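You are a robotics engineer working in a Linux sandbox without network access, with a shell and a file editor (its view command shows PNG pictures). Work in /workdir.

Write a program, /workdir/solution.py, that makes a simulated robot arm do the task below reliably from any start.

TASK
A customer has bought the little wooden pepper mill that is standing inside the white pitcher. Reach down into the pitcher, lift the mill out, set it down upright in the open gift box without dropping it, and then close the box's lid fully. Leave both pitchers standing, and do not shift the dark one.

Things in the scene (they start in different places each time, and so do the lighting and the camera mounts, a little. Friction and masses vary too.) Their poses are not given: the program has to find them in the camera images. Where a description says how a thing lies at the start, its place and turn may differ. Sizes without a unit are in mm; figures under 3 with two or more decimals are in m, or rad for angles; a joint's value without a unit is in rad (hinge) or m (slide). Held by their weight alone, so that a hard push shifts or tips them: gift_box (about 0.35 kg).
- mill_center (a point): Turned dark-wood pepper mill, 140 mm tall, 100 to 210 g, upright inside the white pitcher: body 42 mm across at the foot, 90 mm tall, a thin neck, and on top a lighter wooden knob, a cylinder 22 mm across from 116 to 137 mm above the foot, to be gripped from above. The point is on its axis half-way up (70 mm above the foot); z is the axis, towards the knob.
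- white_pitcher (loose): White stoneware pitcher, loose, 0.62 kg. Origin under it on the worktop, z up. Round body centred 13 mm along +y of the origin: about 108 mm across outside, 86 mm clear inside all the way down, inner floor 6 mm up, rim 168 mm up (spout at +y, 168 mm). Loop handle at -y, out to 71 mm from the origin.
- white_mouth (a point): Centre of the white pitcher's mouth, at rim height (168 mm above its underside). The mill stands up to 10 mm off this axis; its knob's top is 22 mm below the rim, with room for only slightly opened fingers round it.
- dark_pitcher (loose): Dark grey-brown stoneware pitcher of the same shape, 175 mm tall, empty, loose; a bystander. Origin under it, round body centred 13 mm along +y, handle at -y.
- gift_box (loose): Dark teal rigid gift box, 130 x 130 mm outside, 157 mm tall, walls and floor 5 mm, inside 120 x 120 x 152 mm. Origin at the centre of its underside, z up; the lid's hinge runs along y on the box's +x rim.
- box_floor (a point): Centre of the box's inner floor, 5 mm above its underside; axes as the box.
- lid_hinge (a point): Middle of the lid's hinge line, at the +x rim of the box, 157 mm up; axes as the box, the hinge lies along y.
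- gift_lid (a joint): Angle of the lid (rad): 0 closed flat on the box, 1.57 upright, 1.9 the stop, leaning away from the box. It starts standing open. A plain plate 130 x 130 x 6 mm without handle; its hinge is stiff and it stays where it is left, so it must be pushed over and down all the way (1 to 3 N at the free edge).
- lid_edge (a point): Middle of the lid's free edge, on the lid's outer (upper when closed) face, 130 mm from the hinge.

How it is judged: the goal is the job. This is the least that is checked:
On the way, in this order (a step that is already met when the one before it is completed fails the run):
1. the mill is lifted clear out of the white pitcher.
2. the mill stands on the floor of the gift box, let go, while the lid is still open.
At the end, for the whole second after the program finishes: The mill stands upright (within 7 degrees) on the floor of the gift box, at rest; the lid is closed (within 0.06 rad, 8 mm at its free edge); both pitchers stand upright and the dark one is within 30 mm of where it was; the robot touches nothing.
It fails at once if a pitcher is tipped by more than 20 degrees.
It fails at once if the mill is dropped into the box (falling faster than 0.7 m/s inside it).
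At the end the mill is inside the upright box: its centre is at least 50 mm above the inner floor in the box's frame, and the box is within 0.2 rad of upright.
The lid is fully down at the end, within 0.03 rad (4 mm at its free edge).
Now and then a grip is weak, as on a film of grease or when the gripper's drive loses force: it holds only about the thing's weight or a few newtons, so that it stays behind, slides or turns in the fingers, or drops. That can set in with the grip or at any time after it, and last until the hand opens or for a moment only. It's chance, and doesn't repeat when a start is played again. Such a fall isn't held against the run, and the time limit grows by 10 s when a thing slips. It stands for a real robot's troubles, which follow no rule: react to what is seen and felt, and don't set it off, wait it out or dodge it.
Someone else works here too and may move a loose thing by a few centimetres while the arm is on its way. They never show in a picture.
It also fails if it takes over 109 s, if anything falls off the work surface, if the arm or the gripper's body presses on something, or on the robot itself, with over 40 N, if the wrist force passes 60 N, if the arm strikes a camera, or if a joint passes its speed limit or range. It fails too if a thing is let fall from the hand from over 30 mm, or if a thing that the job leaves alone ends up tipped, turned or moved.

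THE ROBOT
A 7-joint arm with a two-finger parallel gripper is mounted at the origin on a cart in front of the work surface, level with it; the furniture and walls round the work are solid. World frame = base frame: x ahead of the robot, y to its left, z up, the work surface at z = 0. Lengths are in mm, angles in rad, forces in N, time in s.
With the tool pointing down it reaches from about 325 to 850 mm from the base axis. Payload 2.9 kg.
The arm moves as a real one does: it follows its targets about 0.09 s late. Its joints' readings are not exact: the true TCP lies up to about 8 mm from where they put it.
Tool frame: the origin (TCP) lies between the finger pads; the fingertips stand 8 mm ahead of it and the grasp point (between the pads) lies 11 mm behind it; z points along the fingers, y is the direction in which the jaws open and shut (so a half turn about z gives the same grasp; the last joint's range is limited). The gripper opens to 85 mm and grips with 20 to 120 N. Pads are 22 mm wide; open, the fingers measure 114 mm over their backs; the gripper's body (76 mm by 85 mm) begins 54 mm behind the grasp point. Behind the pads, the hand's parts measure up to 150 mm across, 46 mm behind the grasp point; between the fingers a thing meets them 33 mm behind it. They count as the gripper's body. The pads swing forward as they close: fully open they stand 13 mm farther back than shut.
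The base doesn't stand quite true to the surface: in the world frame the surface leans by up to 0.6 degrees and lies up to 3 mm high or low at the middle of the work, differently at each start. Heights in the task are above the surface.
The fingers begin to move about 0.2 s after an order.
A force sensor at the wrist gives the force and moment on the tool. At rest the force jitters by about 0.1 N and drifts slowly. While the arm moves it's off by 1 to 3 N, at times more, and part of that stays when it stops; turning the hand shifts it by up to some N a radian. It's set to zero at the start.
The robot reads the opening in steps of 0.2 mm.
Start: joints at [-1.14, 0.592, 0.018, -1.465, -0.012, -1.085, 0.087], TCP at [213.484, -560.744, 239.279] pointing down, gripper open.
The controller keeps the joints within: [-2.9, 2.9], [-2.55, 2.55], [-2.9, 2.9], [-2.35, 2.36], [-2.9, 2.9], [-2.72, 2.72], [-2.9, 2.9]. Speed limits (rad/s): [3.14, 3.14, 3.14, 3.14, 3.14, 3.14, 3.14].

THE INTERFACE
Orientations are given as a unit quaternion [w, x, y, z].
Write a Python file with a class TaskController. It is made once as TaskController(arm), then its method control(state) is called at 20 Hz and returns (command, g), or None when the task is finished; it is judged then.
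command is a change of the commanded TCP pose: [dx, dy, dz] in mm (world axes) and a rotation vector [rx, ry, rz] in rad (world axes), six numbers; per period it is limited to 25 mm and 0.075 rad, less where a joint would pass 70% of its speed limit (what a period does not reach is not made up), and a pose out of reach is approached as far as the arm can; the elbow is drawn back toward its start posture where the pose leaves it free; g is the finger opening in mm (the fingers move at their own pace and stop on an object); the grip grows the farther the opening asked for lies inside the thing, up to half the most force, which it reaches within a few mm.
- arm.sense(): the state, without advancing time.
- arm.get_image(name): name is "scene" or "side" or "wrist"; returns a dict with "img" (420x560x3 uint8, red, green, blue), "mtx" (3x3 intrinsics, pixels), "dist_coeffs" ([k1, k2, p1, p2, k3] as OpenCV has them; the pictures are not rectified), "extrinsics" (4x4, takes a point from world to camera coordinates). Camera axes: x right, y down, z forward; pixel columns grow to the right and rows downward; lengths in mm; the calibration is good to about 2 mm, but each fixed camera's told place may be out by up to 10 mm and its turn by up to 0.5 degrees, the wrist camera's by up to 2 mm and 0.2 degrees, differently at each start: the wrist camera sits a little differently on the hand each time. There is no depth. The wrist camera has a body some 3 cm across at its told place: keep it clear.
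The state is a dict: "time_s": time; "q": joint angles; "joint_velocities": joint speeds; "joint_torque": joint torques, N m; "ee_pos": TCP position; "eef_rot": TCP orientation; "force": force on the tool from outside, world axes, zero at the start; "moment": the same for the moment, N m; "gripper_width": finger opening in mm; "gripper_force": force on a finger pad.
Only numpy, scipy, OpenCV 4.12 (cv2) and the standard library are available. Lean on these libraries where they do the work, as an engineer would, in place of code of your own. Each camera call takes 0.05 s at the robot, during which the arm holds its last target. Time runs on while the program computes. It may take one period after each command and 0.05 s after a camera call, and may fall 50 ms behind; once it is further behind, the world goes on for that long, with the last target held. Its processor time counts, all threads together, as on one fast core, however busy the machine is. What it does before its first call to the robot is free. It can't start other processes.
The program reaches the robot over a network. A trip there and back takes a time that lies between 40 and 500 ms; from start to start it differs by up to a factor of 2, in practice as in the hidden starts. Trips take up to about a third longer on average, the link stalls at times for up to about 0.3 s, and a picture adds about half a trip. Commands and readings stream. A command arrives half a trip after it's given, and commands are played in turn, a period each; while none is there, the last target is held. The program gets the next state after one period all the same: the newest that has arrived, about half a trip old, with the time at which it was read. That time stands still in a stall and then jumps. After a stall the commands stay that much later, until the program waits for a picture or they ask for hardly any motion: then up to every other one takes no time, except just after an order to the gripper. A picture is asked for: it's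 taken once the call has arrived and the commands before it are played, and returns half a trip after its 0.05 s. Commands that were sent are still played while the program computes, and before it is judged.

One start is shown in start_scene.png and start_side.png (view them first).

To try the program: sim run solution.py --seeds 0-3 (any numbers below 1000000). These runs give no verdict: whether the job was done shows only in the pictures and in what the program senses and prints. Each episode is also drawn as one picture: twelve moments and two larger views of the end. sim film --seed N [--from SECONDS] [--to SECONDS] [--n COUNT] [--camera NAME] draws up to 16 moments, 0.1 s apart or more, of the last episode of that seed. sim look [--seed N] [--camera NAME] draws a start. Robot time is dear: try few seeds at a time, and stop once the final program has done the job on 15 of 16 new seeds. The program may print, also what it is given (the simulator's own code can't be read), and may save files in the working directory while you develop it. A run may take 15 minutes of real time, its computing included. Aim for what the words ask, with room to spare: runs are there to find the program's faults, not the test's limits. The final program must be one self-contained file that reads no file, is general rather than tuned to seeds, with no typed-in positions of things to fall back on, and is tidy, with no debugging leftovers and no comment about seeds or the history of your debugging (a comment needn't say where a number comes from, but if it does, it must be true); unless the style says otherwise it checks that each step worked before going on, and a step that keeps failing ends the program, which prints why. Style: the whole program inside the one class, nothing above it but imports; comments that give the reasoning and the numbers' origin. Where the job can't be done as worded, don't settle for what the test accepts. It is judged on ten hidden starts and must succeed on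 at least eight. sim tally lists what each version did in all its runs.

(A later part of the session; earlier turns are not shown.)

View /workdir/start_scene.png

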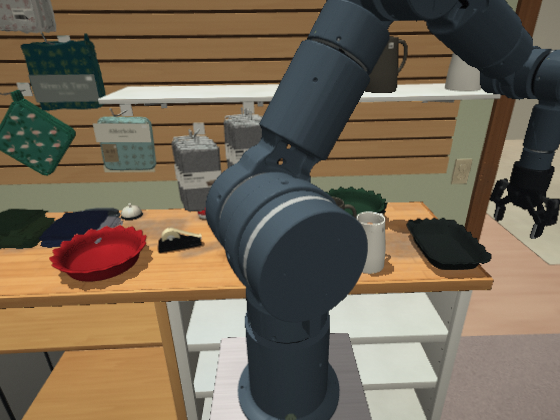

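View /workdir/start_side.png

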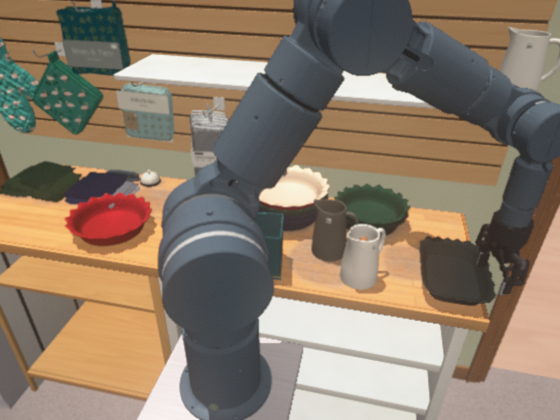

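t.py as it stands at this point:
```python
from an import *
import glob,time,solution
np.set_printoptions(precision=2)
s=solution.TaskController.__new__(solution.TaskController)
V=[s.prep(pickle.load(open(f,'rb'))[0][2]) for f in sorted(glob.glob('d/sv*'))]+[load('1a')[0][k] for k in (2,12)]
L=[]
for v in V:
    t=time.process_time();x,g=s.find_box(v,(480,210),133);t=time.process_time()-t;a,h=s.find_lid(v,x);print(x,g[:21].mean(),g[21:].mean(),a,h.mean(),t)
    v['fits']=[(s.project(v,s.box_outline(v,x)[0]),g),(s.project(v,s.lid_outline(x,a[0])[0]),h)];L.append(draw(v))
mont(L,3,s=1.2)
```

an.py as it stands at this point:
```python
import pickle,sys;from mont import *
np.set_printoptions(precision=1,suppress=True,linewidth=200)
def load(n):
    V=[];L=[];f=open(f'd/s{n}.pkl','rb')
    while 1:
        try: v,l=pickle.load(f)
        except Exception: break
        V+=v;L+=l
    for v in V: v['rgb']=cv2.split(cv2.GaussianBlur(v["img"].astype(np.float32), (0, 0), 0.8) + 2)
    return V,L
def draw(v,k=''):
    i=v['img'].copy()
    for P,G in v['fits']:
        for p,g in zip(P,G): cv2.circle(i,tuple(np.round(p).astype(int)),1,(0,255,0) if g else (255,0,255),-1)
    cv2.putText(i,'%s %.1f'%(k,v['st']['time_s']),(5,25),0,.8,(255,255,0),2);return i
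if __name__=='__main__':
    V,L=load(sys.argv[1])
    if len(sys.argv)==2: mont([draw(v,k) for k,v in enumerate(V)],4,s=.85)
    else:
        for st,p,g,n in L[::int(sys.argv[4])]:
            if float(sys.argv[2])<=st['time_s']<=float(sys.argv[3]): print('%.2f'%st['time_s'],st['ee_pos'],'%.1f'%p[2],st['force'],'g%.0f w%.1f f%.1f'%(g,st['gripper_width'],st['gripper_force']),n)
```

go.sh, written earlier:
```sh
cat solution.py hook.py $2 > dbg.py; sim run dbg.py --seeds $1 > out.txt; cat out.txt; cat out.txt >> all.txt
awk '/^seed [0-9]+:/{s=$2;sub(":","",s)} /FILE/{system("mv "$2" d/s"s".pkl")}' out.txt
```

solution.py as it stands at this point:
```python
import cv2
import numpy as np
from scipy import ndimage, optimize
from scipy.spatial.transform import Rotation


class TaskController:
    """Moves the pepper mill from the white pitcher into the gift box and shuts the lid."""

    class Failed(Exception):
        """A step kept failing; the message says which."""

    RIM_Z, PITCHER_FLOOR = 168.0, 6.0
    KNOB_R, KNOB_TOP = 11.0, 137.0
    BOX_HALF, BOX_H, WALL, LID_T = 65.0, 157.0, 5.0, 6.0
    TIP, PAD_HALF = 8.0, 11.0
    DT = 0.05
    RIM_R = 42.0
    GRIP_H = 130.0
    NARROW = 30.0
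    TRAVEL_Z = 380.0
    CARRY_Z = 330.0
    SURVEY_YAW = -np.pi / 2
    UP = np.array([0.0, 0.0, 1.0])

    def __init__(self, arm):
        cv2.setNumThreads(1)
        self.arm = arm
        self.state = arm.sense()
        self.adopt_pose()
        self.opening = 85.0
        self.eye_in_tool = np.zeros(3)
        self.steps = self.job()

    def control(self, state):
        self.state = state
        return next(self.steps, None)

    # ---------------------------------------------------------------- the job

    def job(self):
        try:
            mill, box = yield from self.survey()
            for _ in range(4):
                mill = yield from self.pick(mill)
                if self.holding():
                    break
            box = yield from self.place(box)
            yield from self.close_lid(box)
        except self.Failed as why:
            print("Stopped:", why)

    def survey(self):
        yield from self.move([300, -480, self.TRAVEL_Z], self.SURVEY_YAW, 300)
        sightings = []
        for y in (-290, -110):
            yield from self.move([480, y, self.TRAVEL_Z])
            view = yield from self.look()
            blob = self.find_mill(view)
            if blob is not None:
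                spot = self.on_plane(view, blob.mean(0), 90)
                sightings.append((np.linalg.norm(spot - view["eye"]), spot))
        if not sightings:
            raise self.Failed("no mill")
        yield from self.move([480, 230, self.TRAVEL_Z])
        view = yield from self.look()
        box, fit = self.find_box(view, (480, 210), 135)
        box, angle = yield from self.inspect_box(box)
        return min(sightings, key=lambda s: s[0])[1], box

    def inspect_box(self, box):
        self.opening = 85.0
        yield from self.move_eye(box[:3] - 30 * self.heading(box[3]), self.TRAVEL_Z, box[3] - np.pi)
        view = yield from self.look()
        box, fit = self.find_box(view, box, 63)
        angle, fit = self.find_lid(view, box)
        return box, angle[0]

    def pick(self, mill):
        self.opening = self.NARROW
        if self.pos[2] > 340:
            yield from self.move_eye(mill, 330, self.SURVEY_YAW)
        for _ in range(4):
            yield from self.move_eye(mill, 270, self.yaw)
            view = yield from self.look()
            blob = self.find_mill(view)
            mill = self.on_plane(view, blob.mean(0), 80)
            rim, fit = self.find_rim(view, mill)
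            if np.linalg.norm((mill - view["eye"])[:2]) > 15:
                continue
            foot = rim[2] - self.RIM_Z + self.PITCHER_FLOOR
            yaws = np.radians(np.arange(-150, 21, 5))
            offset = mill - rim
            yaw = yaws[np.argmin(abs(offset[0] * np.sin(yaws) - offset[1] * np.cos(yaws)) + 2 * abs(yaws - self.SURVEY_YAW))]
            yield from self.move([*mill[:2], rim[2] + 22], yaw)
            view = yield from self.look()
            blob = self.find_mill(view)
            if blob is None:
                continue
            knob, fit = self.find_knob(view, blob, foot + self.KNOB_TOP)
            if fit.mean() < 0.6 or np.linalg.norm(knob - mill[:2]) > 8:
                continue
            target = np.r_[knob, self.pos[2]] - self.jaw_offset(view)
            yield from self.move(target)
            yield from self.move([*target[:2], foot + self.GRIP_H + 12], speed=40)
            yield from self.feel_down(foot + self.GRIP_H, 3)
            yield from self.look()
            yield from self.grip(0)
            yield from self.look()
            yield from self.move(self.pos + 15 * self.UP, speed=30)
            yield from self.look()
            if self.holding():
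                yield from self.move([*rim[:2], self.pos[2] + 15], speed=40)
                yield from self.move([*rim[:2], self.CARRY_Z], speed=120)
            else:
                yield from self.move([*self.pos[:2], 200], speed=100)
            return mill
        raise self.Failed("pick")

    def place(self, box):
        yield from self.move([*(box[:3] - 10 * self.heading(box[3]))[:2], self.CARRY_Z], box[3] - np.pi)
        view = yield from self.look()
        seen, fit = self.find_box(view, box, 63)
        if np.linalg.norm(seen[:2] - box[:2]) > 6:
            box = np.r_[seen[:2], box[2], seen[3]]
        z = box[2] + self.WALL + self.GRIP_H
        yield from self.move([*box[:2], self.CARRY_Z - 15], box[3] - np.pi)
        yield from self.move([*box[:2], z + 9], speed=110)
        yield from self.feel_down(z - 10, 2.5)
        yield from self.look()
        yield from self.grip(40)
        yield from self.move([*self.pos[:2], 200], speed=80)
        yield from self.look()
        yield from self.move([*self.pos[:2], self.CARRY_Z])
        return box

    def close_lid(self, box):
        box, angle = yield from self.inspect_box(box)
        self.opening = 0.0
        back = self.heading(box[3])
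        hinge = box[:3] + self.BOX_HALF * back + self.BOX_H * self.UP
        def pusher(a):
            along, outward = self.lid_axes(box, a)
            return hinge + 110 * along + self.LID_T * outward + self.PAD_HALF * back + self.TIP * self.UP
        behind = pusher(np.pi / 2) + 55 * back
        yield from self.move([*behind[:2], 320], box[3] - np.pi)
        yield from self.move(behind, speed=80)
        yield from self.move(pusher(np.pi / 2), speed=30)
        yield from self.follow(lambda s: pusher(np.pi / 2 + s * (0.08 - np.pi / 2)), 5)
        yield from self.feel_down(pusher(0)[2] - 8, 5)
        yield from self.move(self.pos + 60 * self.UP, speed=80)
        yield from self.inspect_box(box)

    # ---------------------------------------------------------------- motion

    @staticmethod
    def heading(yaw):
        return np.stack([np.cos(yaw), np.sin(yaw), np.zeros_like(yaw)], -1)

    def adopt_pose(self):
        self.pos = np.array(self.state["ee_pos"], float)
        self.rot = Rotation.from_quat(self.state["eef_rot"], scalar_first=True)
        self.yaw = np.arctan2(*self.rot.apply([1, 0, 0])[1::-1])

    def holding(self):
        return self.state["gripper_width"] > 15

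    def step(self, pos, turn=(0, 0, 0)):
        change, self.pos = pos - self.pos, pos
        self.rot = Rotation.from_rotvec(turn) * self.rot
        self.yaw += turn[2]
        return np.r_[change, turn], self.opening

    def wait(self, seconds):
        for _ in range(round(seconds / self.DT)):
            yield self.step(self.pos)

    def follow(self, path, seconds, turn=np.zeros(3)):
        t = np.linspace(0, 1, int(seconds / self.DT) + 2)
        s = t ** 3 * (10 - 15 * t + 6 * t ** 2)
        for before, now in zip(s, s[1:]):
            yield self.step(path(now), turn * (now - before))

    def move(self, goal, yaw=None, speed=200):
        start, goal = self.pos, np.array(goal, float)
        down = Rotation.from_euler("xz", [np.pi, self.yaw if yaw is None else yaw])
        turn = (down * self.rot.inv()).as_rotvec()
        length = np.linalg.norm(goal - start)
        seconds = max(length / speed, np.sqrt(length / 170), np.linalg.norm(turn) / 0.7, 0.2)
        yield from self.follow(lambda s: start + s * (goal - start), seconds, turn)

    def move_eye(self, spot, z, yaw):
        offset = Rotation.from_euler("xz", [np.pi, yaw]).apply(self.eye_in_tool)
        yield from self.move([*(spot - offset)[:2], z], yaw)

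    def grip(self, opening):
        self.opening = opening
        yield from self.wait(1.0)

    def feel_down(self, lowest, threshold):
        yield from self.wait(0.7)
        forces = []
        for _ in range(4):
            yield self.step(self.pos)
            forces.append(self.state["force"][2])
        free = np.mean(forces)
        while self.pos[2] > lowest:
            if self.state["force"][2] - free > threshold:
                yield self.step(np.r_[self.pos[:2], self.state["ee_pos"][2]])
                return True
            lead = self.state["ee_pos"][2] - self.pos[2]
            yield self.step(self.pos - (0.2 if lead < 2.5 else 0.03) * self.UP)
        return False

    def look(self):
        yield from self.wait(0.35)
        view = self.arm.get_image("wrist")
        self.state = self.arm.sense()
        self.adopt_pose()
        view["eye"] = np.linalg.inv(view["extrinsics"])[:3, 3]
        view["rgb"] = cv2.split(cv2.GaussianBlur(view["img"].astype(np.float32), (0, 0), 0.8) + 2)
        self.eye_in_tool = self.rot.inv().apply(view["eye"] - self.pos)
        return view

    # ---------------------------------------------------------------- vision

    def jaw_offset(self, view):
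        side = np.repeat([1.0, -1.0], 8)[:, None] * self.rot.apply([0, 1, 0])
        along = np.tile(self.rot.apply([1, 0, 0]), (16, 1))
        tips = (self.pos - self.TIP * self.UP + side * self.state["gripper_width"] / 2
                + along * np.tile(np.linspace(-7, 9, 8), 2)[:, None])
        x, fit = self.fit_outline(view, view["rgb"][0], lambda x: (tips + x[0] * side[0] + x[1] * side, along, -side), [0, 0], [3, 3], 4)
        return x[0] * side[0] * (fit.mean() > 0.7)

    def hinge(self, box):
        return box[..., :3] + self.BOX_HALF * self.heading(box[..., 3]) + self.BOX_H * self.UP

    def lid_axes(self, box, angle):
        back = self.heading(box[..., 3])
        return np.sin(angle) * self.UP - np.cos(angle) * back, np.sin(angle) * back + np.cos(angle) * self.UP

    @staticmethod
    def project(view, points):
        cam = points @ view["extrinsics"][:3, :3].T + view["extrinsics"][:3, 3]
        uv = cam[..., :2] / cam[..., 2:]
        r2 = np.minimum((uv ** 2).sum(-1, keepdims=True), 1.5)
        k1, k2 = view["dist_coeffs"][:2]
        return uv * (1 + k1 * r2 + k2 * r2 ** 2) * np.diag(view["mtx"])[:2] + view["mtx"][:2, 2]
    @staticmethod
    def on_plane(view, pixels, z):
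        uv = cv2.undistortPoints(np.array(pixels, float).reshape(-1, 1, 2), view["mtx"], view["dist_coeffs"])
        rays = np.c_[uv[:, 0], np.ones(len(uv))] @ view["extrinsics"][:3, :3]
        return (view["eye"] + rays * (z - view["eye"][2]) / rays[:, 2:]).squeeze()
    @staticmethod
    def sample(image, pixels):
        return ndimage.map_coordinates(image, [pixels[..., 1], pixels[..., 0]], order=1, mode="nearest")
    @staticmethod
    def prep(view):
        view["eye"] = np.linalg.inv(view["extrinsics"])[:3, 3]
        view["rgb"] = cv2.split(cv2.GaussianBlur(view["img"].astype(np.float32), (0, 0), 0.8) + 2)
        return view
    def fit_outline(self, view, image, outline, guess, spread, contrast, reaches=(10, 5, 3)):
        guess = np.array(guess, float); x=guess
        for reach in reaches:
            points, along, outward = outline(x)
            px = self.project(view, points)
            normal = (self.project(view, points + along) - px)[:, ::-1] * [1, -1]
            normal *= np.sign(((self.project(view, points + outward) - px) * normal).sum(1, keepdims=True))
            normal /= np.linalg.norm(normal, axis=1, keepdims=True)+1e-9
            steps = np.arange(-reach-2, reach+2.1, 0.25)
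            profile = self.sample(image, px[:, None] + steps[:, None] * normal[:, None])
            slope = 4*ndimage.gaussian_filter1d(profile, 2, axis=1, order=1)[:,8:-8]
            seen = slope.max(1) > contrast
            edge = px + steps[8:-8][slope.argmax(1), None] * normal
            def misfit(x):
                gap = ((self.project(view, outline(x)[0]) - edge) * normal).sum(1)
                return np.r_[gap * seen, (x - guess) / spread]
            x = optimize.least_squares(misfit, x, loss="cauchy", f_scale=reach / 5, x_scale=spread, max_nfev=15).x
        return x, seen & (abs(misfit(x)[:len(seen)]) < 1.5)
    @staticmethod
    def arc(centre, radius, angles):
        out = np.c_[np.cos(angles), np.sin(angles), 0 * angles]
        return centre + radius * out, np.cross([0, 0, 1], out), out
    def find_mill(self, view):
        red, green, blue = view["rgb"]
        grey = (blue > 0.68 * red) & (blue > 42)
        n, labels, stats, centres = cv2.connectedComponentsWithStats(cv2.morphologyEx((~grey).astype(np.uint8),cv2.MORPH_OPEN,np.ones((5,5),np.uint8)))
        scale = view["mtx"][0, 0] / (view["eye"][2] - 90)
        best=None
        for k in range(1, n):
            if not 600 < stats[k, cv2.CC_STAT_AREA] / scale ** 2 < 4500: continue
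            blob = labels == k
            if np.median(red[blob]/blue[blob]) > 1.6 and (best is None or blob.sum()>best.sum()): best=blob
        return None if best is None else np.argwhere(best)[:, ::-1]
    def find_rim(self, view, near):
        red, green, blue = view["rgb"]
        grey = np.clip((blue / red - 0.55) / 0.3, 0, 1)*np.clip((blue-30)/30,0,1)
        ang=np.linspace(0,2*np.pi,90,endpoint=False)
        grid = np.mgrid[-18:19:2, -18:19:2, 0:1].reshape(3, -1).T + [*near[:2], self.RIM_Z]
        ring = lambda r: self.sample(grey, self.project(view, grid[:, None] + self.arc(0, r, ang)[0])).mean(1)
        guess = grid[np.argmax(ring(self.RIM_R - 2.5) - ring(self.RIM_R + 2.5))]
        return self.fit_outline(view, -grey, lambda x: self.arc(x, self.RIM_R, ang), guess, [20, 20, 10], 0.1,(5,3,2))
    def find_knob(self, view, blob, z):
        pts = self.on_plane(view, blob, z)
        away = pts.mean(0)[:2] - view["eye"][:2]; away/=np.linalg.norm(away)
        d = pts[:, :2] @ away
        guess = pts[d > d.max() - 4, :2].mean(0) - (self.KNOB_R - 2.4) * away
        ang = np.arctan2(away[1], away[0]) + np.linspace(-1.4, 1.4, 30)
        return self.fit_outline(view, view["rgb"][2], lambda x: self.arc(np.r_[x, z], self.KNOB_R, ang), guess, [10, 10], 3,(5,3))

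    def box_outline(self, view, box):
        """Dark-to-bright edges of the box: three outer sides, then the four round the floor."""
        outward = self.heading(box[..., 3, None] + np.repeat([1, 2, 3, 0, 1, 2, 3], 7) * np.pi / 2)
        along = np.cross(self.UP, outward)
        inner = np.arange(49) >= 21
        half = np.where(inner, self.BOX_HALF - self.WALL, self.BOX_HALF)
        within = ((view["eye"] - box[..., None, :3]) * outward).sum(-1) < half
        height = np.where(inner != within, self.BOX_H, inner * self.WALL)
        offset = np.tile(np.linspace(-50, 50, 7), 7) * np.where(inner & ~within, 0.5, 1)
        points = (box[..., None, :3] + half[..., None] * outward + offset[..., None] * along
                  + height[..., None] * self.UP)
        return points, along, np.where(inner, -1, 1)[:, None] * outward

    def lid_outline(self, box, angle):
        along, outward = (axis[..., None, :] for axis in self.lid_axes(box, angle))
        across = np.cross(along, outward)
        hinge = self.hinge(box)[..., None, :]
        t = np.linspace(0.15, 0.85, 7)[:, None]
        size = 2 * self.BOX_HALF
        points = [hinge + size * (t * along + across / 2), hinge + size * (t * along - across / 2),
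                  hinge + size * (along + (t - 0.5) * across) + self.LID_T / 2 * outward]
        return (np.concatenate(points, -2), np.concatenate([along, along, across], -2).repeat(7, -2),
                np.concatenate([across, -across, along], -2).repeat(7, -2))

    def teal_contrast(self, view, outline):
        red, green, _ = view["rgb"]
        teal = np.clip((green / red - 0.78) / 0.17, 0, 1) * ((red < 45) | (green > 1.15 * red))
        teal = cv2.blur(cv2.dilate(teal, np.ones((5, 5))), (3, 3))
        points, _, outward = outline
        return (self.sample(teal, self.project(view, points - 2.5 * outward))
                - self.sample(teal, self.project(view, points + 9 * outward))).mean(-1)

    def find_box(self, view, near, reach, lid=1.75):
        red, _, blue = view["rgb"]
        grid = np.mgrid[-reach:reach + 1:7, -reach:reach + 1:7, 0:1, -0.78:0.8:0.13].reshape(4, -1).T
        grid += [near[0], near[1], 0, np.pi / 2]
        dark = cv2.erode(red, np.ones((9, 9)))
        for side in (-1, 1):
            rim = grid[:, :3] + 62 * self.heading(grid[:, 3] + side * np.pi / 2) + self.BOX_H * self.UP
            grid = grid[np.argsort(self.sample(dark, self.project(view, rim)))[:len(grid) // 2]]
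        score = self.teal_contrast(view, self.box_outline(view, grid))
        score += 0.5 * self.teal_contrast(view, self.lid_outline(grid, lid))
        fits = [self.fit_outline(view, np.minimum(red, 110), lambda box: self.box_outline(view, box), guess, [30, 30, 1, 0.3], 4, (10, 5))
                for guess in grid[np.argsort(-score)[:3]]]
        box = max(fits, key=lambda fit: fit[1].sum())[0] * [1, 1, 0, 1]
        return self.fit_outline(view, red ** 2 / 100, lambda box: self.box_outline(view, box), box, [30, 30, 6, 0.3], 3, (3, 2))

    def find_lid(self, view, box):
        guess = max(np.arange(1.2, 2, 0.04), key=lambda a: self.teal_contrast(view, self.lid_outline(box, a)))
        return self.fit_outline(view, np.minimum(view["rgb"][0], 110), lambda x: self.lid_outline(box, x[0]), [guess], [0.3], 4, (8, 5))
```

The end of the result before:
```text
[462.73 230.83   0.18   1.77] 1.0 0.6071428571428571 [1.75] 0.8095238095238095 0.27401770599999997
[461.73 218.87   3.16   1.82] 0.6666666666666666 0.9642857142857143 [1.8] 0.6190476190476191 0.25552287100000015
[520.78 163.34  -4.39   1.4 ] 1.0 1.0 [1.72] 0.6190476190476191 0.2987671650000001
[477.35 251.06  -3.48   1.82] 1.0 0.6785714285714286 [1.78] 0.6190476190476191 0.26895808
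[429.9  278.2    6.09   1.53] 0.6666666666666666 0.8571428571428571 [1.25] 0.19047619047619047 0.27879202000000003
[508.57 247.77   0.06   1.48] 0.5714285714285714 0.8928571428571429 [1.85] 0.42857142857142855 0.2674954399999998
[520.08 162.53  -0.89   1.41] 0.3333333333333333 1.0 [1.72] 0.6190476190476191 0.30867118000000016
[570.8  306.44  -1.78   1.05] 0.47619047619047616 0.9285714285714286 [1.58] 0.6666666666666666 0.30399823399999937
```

```bash
cd /workdir; python3 - <<'E'
s=open('solution.py').read()
a=s.index("        fits = [self.fit_outline(view, np.minimum(red, 110)");b=s.index("    def find_lid")
s=s[:a]+'''
        def outline(x):
            points, along, outward = self.box_outline(view, x[:4])
            mm_per_pixel = (view["eye"][2] - points[:, 2:]) / view["mtx"][0, 0]
            return points - x[4] * mm_per_pixel * outward, along, outward

        fits = [self.fit_outline(view, np.minimum(red, 110), outline, [*guess, 1.5], [30, 30, 6, 0.3, 1], 4)
                for guess in grid[np.argsort(-score)[:3]]]
        x, fit = max(fits, key=lambda f: f[1].sum())
        return x[:4], fit

'''+s[b:]
s=s.replace('''        self.adopt_pose()
        view["eye"]''','''        view["tcp"] = np.array(self.state["ee_pos"])
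        view["eye"]''').replace('view["eye"] - self.pos)','view["eye"] - view["tcp"])').replace("(self.pos - self.TIP * self.UP + side",'(view["tcp"] - self.TIP * self.UP + side').replace("np.linspace(-7, 9, 8)","np.linspace(-8, 1, 8)")
s=s.replace('''        sightings = []
''','''        yield from self.wait(1.5)
        self.adopt_pose()
        sightings = []
''').replace("[480, 230,","[480, 215,").replace("NARROW = 30","NARROW = 32")
s=s.replace("self.move_eye(mill, 270, self.yaw)","self.move_eye(mill + 12 * self.heading(self.yaw), 270, self.yaw)").replace('''(mill - view["eye"])[:2]) > 15''','''(mill + 12 * self.heading(self.yaw) - view["eye"])[:2]) > 12''')
s=s.replace("foot + self.GRIP_H + 12]","foot + self.GRIP_H + 20]").replace("            foot = rim","            self.foot = foot = rim")
s=s.replace("""        angle, fit = self.find_lid""","""        if fit.mean() < 0.4:
            raise self.Failed("box")
        angle, fit = self.find_lid""")
s=s.replace("""3)
            yield from self.look()
            yield from self.grip(0)
            yield from self.look()
""","""3)
            yield from self.grip(0)
""").replace("0.2 if lead < 2.5","0.25 if lead < 3")
open('solution.py','w').write(s)
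E
python3 t.py; sh go.sh 1; python3 an.py 1;  python3 an.py 1 30 70 4
```

View /workdir/m.png

```text
[462.84 230.52   2.25   1.77] 1.0 0.8928571428571429 [1.74] 0.8095238095238095 0.2936983419999999
[461.46 219.04   1.85   1.83] 0.6666666666666666 1.0 [1.81] 0.5714285714285714 0.3483208619999998
[520.47 163.49  -3.85   1.41] 0.9523809523809523 1.0 [1.72] 0.5238095238095238 0.304380659
[477.09 251.37  -3.96   1.82] 1.0 0.9285714285714286 [1.78] 0.6190476190476191 0.2868445020000001
[431.21 278.35   3.72   1.53] 0.9047619047619048 0.6785714285714286 [1.89] 0.2857142857142857 0.271229521
[508.12 248.61  -2.41   1.47] 0.7619047619047619 0.9285714285714286 [1.86] 0.38095238095238093 0.313607905
[520.68 163.19  -4.02   1.41] 0.8571428571428571 1.0 [1.72] 0.5238095238095238 0.25250008700000004
[569.95 306.51  -0.31   1.05] 0.6666666666666666 0.9285714285714286 [1.57] 0.6666666666666666 0.36357267999999987
seed 1: ran (56.53 s, 0.63 s of it while the program computed)
  peaks (forces smoothed over 0.04 s; joint_speed as a share of its limit): {'wrist_N': 23.94, 'joint_speed': 0.59}
  printed:
    FILE d/r65861422.pkl
    9.0 v2 find_box [520.52 163.39  -4.09   1.41   1.23] 0.94
    9.0 v2 find_box [520.49 163.44  -3.92   1.41   1.25] 0.96
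    9.0 v2 find_box [520.52 163.44  -3.95   1.41   1.26] 0.98
    10.6 v3 find_box [520.98 162.58  -3.95   1.41   1.21] 0.76
    10.6 v3 find_box [520.98 162.6   -3.72   1.41   1.23] 0.76
    10.6 v3 find_box [520.94 162.55  -3.83   1.41   1.24] 0.76
    10.6 v3 find_lid [1.72] 0.57
    14.0 v4 find_rim [ 440.06 -201.48  166.97] 0.74
    16.2 v5 find_knob [ 431.34 -196.42] 1.00
    16.2 v5 jaw_offset [0.86 0.13] 1.00
    22.2 feel 135.0 False [ 431.83 -195.71  134.97] [0.46 0.61 0.18]
    29.2 v7 find_box [520.28 163.34  -8.02   1.41   0.53] 0.78
    29.2 v7 find_box [520.25 163.34  -7.93   1.41   0.54] 0.78
    29.2 v7 find_box [520.24 163.34  -7.93   1.41   0.55] 0.78
    34.2 feel 121.0 True [520.98 162.58 133.36] [-0.8   0.5   4.31]
    40.2 v10 find_box [520.87 162.53  -3.43   1.41   1.26] 0.71
    40.2 v10 find_box [520.94 162.56  -3.43   1.41   1.28] 0.76
    40.2 v10 find_box [520.89 162.55  -3.15   1.41   1.27] 0.76
    40.2 v10 find_lid [1.71] 0.57
    52.2 feel 159.6 True [515.5  129.84 166.5 ] [-3.46 -0.48 13.15]
    55.0 v11 find_box [512.67  99.38   6.05   1.41   1.25] 0.43
    55.0 v11 find_box [512.67  99.33   6.12   1.41   1.27] 0.43
    55.0 v11 find_box [521.61 141.53  -3.93   1.55   1.79] 0.08
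    55.0 v11 find_lid [1.4] 0.24
seed 1 drawn, picture: /workdir/pics/film_13_1.png
1 run
30.20 [520.6 161.2 312.1] 266.9 [-0.4  0.2 -1.6] g0 w19.1 f58.7 place/move/follow
30.36 [521.1 162.3 305.9] 227.5 [ 0.6  0.3 -0.1] g0 w19.1 f58.7 place/move/follow
30.59 [521.1 161.6 274. ] 188.2 [ 0.7 -0.2 -0.6] g0 w19.1 f58.7 place/move/follow
30.80 [521.8 160.4 234.2] 158.2 [-0.4 -1.5  0.5] g0 w19.1 f58.7 place/move/follow
30.98 [521.1 161.6 198.3] 142.9 [ 0.4 -0.7 -2.1] g0 w19.1 f58.7 place/move/follow
31.19 [520.1 163.3 161.9] 140.0 [ 0.1  0.6 -1.4] g0 w19.1 f58.7 place/move/follow
31.39 [519.4 165.1 143.7] 140.0 [-0.5  0.6 -1. ] g0 w19.1 f58.7 place/feel_down/wait
31.56 [520.5 163.4 140.5] 140.0 [-0.2 -0.1 -1. ] g0 w19.1 f58.7 place/feel_down/wait
31.73 [520.7 162.7 140.3] 140.0 [-0.8 -0.1 -1.1] g0 w19.1 f58.7 place/feel_down/wait
31.99 [520.3 162.6 139.8] 140.0 [-0.7  0.1 -1.2] g0 w19.1 f58.7 place/feel_down
32.18 [520.  162.9 139.5] 139.5 [-0.6  0.1 -1.2] g0 w19.1 f58.7 place/feel_down
32.39 [519.8 163.  139.3] 138.5 [-0.4  0.1 -1.2] g0 w19.1 f58.7 place/feel_down
32.60 [519.8 163.2 138.9] 137.5 [-0.6 -0.1 -1.3] g0 w19.1 f58.7 place/feel_down
32.80 [520.4 162.8 138.7] 136.5 [-0.7  0.1 -0.9] g0 w19.1 f58.7 place/feel_down
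33.00 [520.7 162.8 138.3] 135.5 [-0.7 -0.  -0.7] g0 w19.1 f58.7 place/feel_down
33.16 [520.9 162.8 138.1] 135.0 [-0.7 -0.  -0.9] g0 w19.1 f58.7 place/feel_down
33.40 [521.3 162.9 137.7] 134.6 [-0.8 -0.2 -0.9] g0 w19.1 f58.7 place/feel_down
33.58 [520.6 162.7 135.5] 133.6 [-0.7 -0.  -1.2] g0 w19.1 f58.7 place/feel_down
33.77 [520.5 162.6 134.9] 132.6 [-0.5  0.  -1.3] g0 w19.1 f58.7 place/feel_down
33.95 [520.5 162.6 134.2] 131.6 [-0.4 -0.3 -1.3] g0 w19.1 f58.7 place/feel_down
34.19 [520.9 162.7 133.3] 133.4 [-0.8  0.5  4.3] g0 w19.1 f59.3 place/look/wait
34.40 [521.5 163.  133.1] 133.4 [-1.8  1.3 12.8] g0 w19.1 f60.3 place/look/wait
35.03 [521.7 163.2 133.1] 133.4 [-2.4  1.6 16.2] g40 w19.1 f60.7 place/grip/wait
35.26 [521.7 163.2 133.1] 133.4 [-2.3  1.7 16.2] g40 w19.1 f60.7 place/grip/wait
35.46 [521.8 163.2 133.1] 133.4 [-2.2  1.6 16.3] g40 w19.1 f60.7 place/grip/wait
35.64 [521.6 162.7 132.6] 133.4 [ 0.2 -0.1  0.8] g40 w40.0 f0.0 place/grip/wait
35.85 [521.2 163.1 132. ] 133.4 [-0.4  0.4  0. ] g40 w40.0 f0.0 place/grip/wait
36.02 [521.4 162.7 132.2] 134.3 [-0.5  0.   0.2] g40 w40.0 f0.0 place/move/follow
36.24 [520.5 162.3 131.7] 149.3 [-0.6  0.1  0.1] g40 w40.0 f0.0 place/move/follow
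36.44 [519.2 161.9 131.8] 177.5 [-0.8 -0.4 -0.3] g40 w40.0 f0.0 place/move/follow
36.65 [515.2 160.6 142.5] 197.2 [-0.9  0.  -0.1] g40 w40.0 f0.0 place/move/follow
36.85 [518.7 161.9 170.9] 200.0 [-0.3  0.5 -0.7] g40 w40.0 f0.0 place/look/wait
37.05 [520.2 162.4 196.3] 200.0 [-1.1 -0.3  1. ] g40 w40.0 f0.0 place/look/wait
37.72 [520.4 162.2 200.8] 201.5 [-0.1  0.3 -0.3] g40 w40.0 f0.0 place/move/follow
37.92 [520.5 162.2 200.9] 227.3 [-0.8  0.1 -0.2] g40 w40.0 f0.0 place/move/follow
38.12 [520.5 162.2 201.7] 278.4 [-0.5  0.1 -0.1] g40 w40.0 f0.0 place/move/follow
38.30 [518.5 162.  218. ] 320.1 [-1.  -0.5  0.2] g40 w40.0 f0.0 place/move/follow
38.53 [519.2 163.5 270.9] 330.0 [1.1 0.3 0.3] g40 w40.0 f0.0 place/move/follow
38.73 [520.8 163.7 317. ] 338.7 [-0.9 -0.3  1.7] g85 w40.0 f0.0 close_lid/inspect_box/move_eye/move/follow
38.92 [520.6 163.4 330.5] 365.4 [-0.4 -0.1  0.4] g85 w40.0 f0.0 close_lid/inspect_box/move_eye/move/follow
38.92 [520.6 163.4 330.5] 379.8 [-0.4 -0.1  0.4] g85 w40.0 f0.0 close_lid/inspect_box/move_eye/move/follow
39.31 [527.3 172.6 347.1] 380.0 [0.  0.7 0.8] g85 w72.4 f0.0 close_lid/inspect_box/look/wait
39.52 [531.2 187.2 368.5] 380.0 [-0.6  0.7  0.4] g85 w85.0 f0.0 close_lid/inspect_box/look/wait
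40.42 [536.1 202.3 380.7] 374.7 [-0.6  0.   0.1] g0 w85.0 f0.0 close_lid/move/follow
40.67 [536.1 202.2 380.7] 353.3 [-0.6 -0.1  0.2] g0 w85.0 f0.0 close_lid/move/follow
40.88 [534.1 210.1 375.2] 329.3 [-1.5 -0.7  1.7] g0 w72.8 f0.0 close_lid/move/follow
41.05 [536.2 241.6 353.8] 320.1 [0.7 1.7 0.8] g0 w47.2 f0.0 close_lid/move/follow
41.28 [537.6 285.3 323.1] 315.9 [ 0.4  1.6 -0.6] g0 w10.5 f0.0 close_lid/move/follow
41.46 [541.4 297.4 318.3] 292.3 [-0.5  0.5  0.8] g0 w0.0 f0.0 close_lid/move/follow
41.67 [544.6 299.3 318.7] 273.0 [-0.9  0.4 -0.7] g0 w0.0 f0.0 close_lid/move/follow
41.83 [546.8 301.  311. ] 271.6 [ 0.1 -0.6  1.1] g0 w0.0 f0.0 close_lid/move/follow
42.08 [543.3 297.5 273.3] 271.6 [-0.8 -0.8 -0.6] g0 w0.0 f0.0 close_lid/move/follow
42.26 [543.5 297.6 271. ] 271.6 [-0.2  0.1  0.9] g0 w0.0 f0.0 close_lid/move/follow
42.47 [543.  297.3 270.4] 271.6 [-0.1 -0.   0.3] g0 w0.0 f0.0 close_lid/move/follow
42.67 [540.  294.5 267.4] 271.6 [-0.6  0.1 -0.3] g0 w0.0 f0.0 close_lid/move/follow
42.88 [539.5 286.1 270.9] 271.6 [-0.1  0.  -0.2] g0 w0.0 f0.0 close_lid/move/follow
43.08 [538.8 274.7 271.9] 271.6 [-0.4 -1.  -0.1] g0 w0.0 f0.0 close_lid/move/follow
43.28 [537.2 262.8 271.9] 271.6 [-0.6  0.1  0.1] g0 w0.0 f0.0 close_lid/move/follow
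43.48 [535.8 254.  272.1] 271.6 [-0.2  1.3  1.4] g0 w0.0 f0.5 close_lid/move/follow
43.67 [534.7 247.3 272. ] 271.6 [0.1 0.4 1.1] g0 w0.0 f0.5 close_lid/follow
43.88 [534.1 244.  271.9] 271.6 [0.1 0.6 1.4] g0 w0.0 f0.5 close_lid/follow
44.08 [534.  243.5 271.7] 271.6 [-0.   0.7  1.4] g0 w0.0 f0.5 close_lid/follow
44.26 [534.  243.4 271.8] 271.7 [-0.2  0.9  1.3] g0 w0.0 f0.5 close_lid/follow
44.44 [533.9 243.2 271.7] 271.7 [0.4 1.  1.5] g0 w0.0 f0.6 close_lid/follow
44.68 [533.3 240.4 271.8] 271.6 [-0.4  0.4 -1. ] g0 w0.0 f0.3 close_lid/follow
44.88 [533.1 237.9 272. ] 271.2 [ 0.   0.3 -0.4] g0 w0.0 f0.4 close_lid/follow
45.08 [532.4 233.5 271.9] 270.3 [-0.7  1.2  0.1] g0 w0.0 f0.5 close_lid/follow
45.27 [531.5 228.  271.8] 268.5 [0.1 1.6 1.6] g0 w0.0 f0.5 close_lid/follow
45.48 [530.2 220.4 270.7] 265.6 [-0.1  1.   1.2] g0 w0.0 f0.5 close_lid/follow
45.67 [528.8 212.4 269.1] 261.5 [-0.3  0.7  1. ] g0 w0.0 f0.5 close_lid/follow
45.88 [527.2 203.  266.4] 256.1 [-0.7  0.6  1.2] g0 w0.0 f0.5 close_lid/follow
46.08 [525.6 193.  262.4] 249.3 [-0.2  1.5  0.7] g0 w0.0 f0.5 close_lid/follow
46.27 [524.  183.  257.1] 241.4 [-0.1  1.3  1.5] g0 w0.0 f0.7 close_lid/follow
46.48 [522.4 173.4 251.5] 232.7 [-2.4  2.1 10.6] g0 w-0.0 f1.1 close_lid/follow
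46.61 [523.  169.4 249.1] 223.6 [-1.3  2.   7.9] g0 w-0.0 f1.4 close_lid/follow
46.86 [520.4 157.9 239.7] 214.4 [-0.   1.8  1.5] g0 w-0.0 f0.9 close_lid/follow
47.07 [519.4 150.1 230.2] 205.7 [-0.1  1.8  2.4] g0 w-0.0 f1.0 close_lid/follow
47.28 [517.4 143.3 217.1] 197.8 [-0.2  1.4  3.1] g0 w-0.0 f1.0 close_lid/follow
47.48 [516.6 138.8 208.1] 191.0 [0.1 0.3 3. ] g0 w-0.0 f1.0 close_lid/follow
47.64 [516.1 136.  201.5] 185.5 [-0.3 -0.1  2.9] g0 w-0.0 f1.1 close_lid/follow
47.88 [515.6 133.  192.7] 181.4 [-0.5 -0.2  3.4] g0 w-0.0 f1.1 close_lid/follow
48.07 [515.3 131.6 187.3] 178.6 [ 0.2 -1.1  3.6] g0 w-0.0 f1.1 close_lid/follow
48.27 [515.1 130.7 182.5] 177.1 [-0.6 -1.1  3.2] g0 w-0.0 f1.1 close_lid/follow
48.48 [515.  130.2 179.4] 176.4 [-0.5 -1.1  3. ] g0 w-0.0 f1.0 close_lid/follow
48.67 [515.  129.9 177.6] 176.3 [-1.  -1.3  2.4] g0 w-0.0 f1.0 close_lid/follow
48.87 [515.  129.7 176.7] 176.3 [-0.7 -1.   2.8] g0 w-0.0 f0.9 close_lid/feel_down/wait
49.07 [515.  129.6 176.5] 176.3 [-0.6 -1.1  2.4] g0 w-0.0 f0.8 close_lid/feel_down/wait
49.23 [515.  129.5 176.5] 176.3 [-0.5 -0.3  2.2] g0 w0.0 f0.8 close_lid/feel_down/wait
49.41 [515.  129.6 176.5] 176.3 [-0.6  0.3  1.7] g0 w0.0 f0.7 close_lid/feel_down
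49.68 [515.  129.3 176.6] 175.8 [-0.4  0.6  1.1] g0 w0.0 f0.5 close_lid/feel_down
49.87 [515.1 129.  176.6] 174.8 [-0.2  0.7  1.2] g0 w0.0 f0.5 close_lid/feel_down
50.08 [514.9 128.6 175.6] 173.8 [0.6 0.7 1.6] g0 w-0.0 f0.7 close_lid/feel_down
50.27 [515.1 128.5 174.9] 172.8 [-1.3 -0.5  2.3] g0 w0.0 f0.8 close_lid/feel_down
50.46 [515.6 128.6 174.3] 171.8 [-1.6 -0.7  2.6] g0 w0.0 f0.8 close_lid/feel_down
50.68 [516.1 129.9 173.5] 170.8 [-0.6 -1.4  2.5] g0 w0.0 f0.9 close_lid/feel_down
50.88 [515.5 130.  172.1] 169.8 [ 0.9 -0.6  2.2] g0 w-0.0 f0.8 close_lid/feel_down
51.08 [515.  130.2 171. ] 168.8 [ 0.6 -0.9  2.1] g0 w-0.0 f0.8 close_lid/feel_down
51.26 [515.  129.9 170.2] 167.8 [-0.2  0.7  1.2] g0 w-0.0 f0.7 close_lid/feel_down
51.45 [514.9 129.8 169.4] 166.8 [-0.4 -0.1  1.9] g0 w-0.0 f0.8 close_lid/feel_down
51.66 [514.9 129.6 168.3] 165.8 [-0.7 -0.9  1.8] g0 w-0.0 f0.8 close_lid/feel_down
51.88 [515.  129.8 167.2] 164.8 [-0.4 -0.8  2.2] g0 w0.0 f0.9 close_lid/feel_down
52.05 [515.  129.9 166.6] 163.8 [-1.7 -0.7  5.7] g0 w0.0 f2.7 close_lid/feel_down
52.27 [515.4 129.9 166.4] 169.4 [-3.8  0.  15.9] g0 w0.0 f8.0 close_lid/move/follow
52.48 [516.1 129.7 166.3] 189.5 [-5.1  1.7 24.1] g0 w0.0 f12.0 close_lid/move/follow
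52.62 [516.2 129.6 166.3] 215.7 [-4.8  2.2 23.5] g0 w0.0 f11.6 close_lid/move/follow
52.88 [508.9 128.3 172.2] 226.4 [-1.7  0.4 -0.3] g0 w0.0 f0.0 close_lid/move/follow
53.08 [512.4 130.8 193.8] 230.1 [-1.2  0.6 -2.1] g85 w0.0 f0.0 close_lid/inspect_box/move_eye/move/follow
53.26 [515.5 130.8 220.1] 258.7 [ 0.4 -0.7  0.9] g85 w0.0 f0.0 close_lid/inspect_box/move_eye/move/follow
53.46 [515.2 130.2 227.7] 310.1 [-0.5  0.2  0.1] g85 w0.0 f0.0 close_lid/inspect_box/move_eye/move/follow
53.63 [514.6 130.3 230.2] 357.8 [-0.3 -0.6 -1.2] g85 w4.8 f0.0 close_lid/inspect_box/move_eye/move/follow
53.85 [519.4 142.9 264.2] 378.9 [ 0.1 -1.3 -1.5] g85 w37.0 f0.0 close_lid/inspect_box/move_eye/move/follow
54.08 [528.7 173.2 327.4] 380.0 [-0.7 -0.6 -0.1] g85 w71.2 f0.0 close_lid/inspect_box/look/wait
54.26 [534.3 191.4 365.2] 380.0 [-0.7  1.2  1. ] g85 w85.0 f0.0 close_lid/inspect_box/look/wait
```

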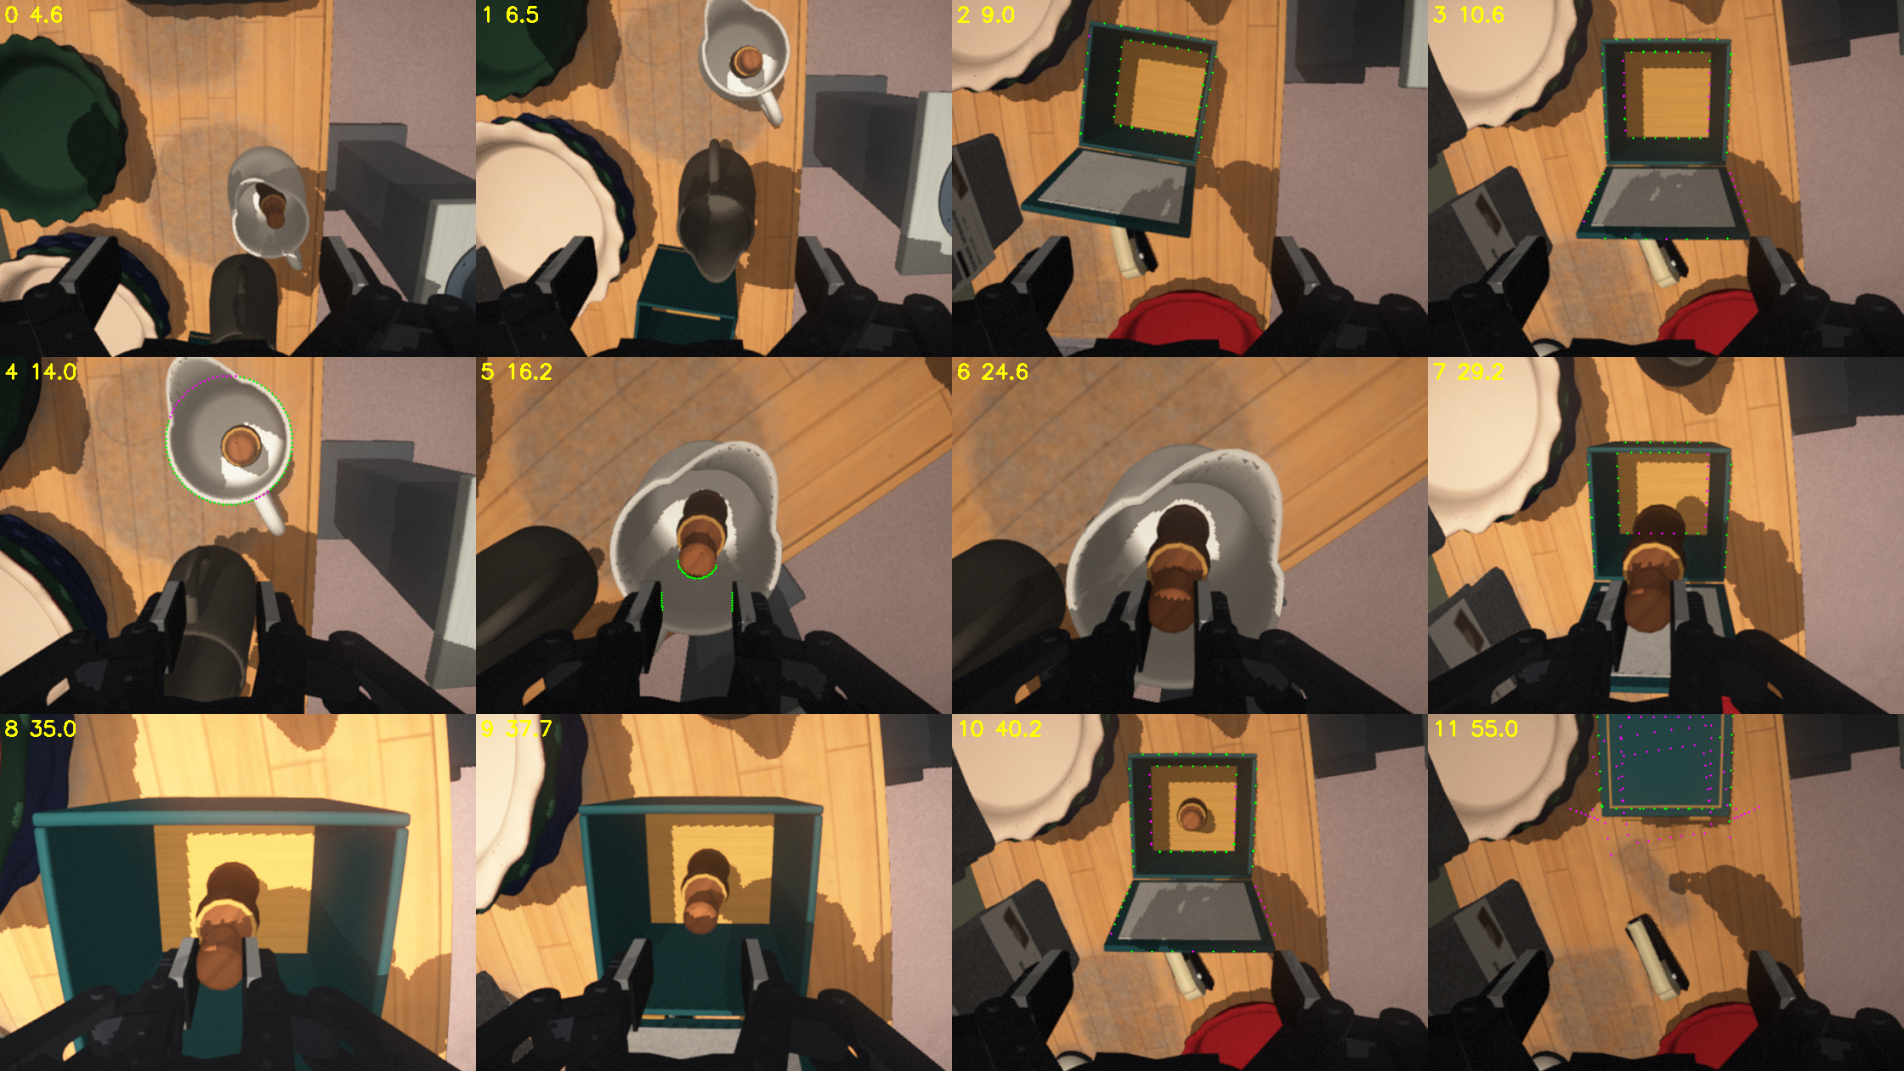

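```bash
cd /workdir; sim film --seed 1 --from 42.8 --to 48.8 --n 16 --camera wrist; sim film --seed 1 --from 42.8 --to 48.8 --n 16; ls -t pics | head -2; cp pics/$(ls -t pics | sed -n 1p) m.png;  cp pics/$(ls -t pics | sed -n 2p) m2.png
```

View /workdir/m.png

View /workdir/m2.png

```text
picture: /workdir/pics/part_0_1.png
picture: /workdir/pics/part_1_1.png
part_1_1.png
part_0_1.png
```

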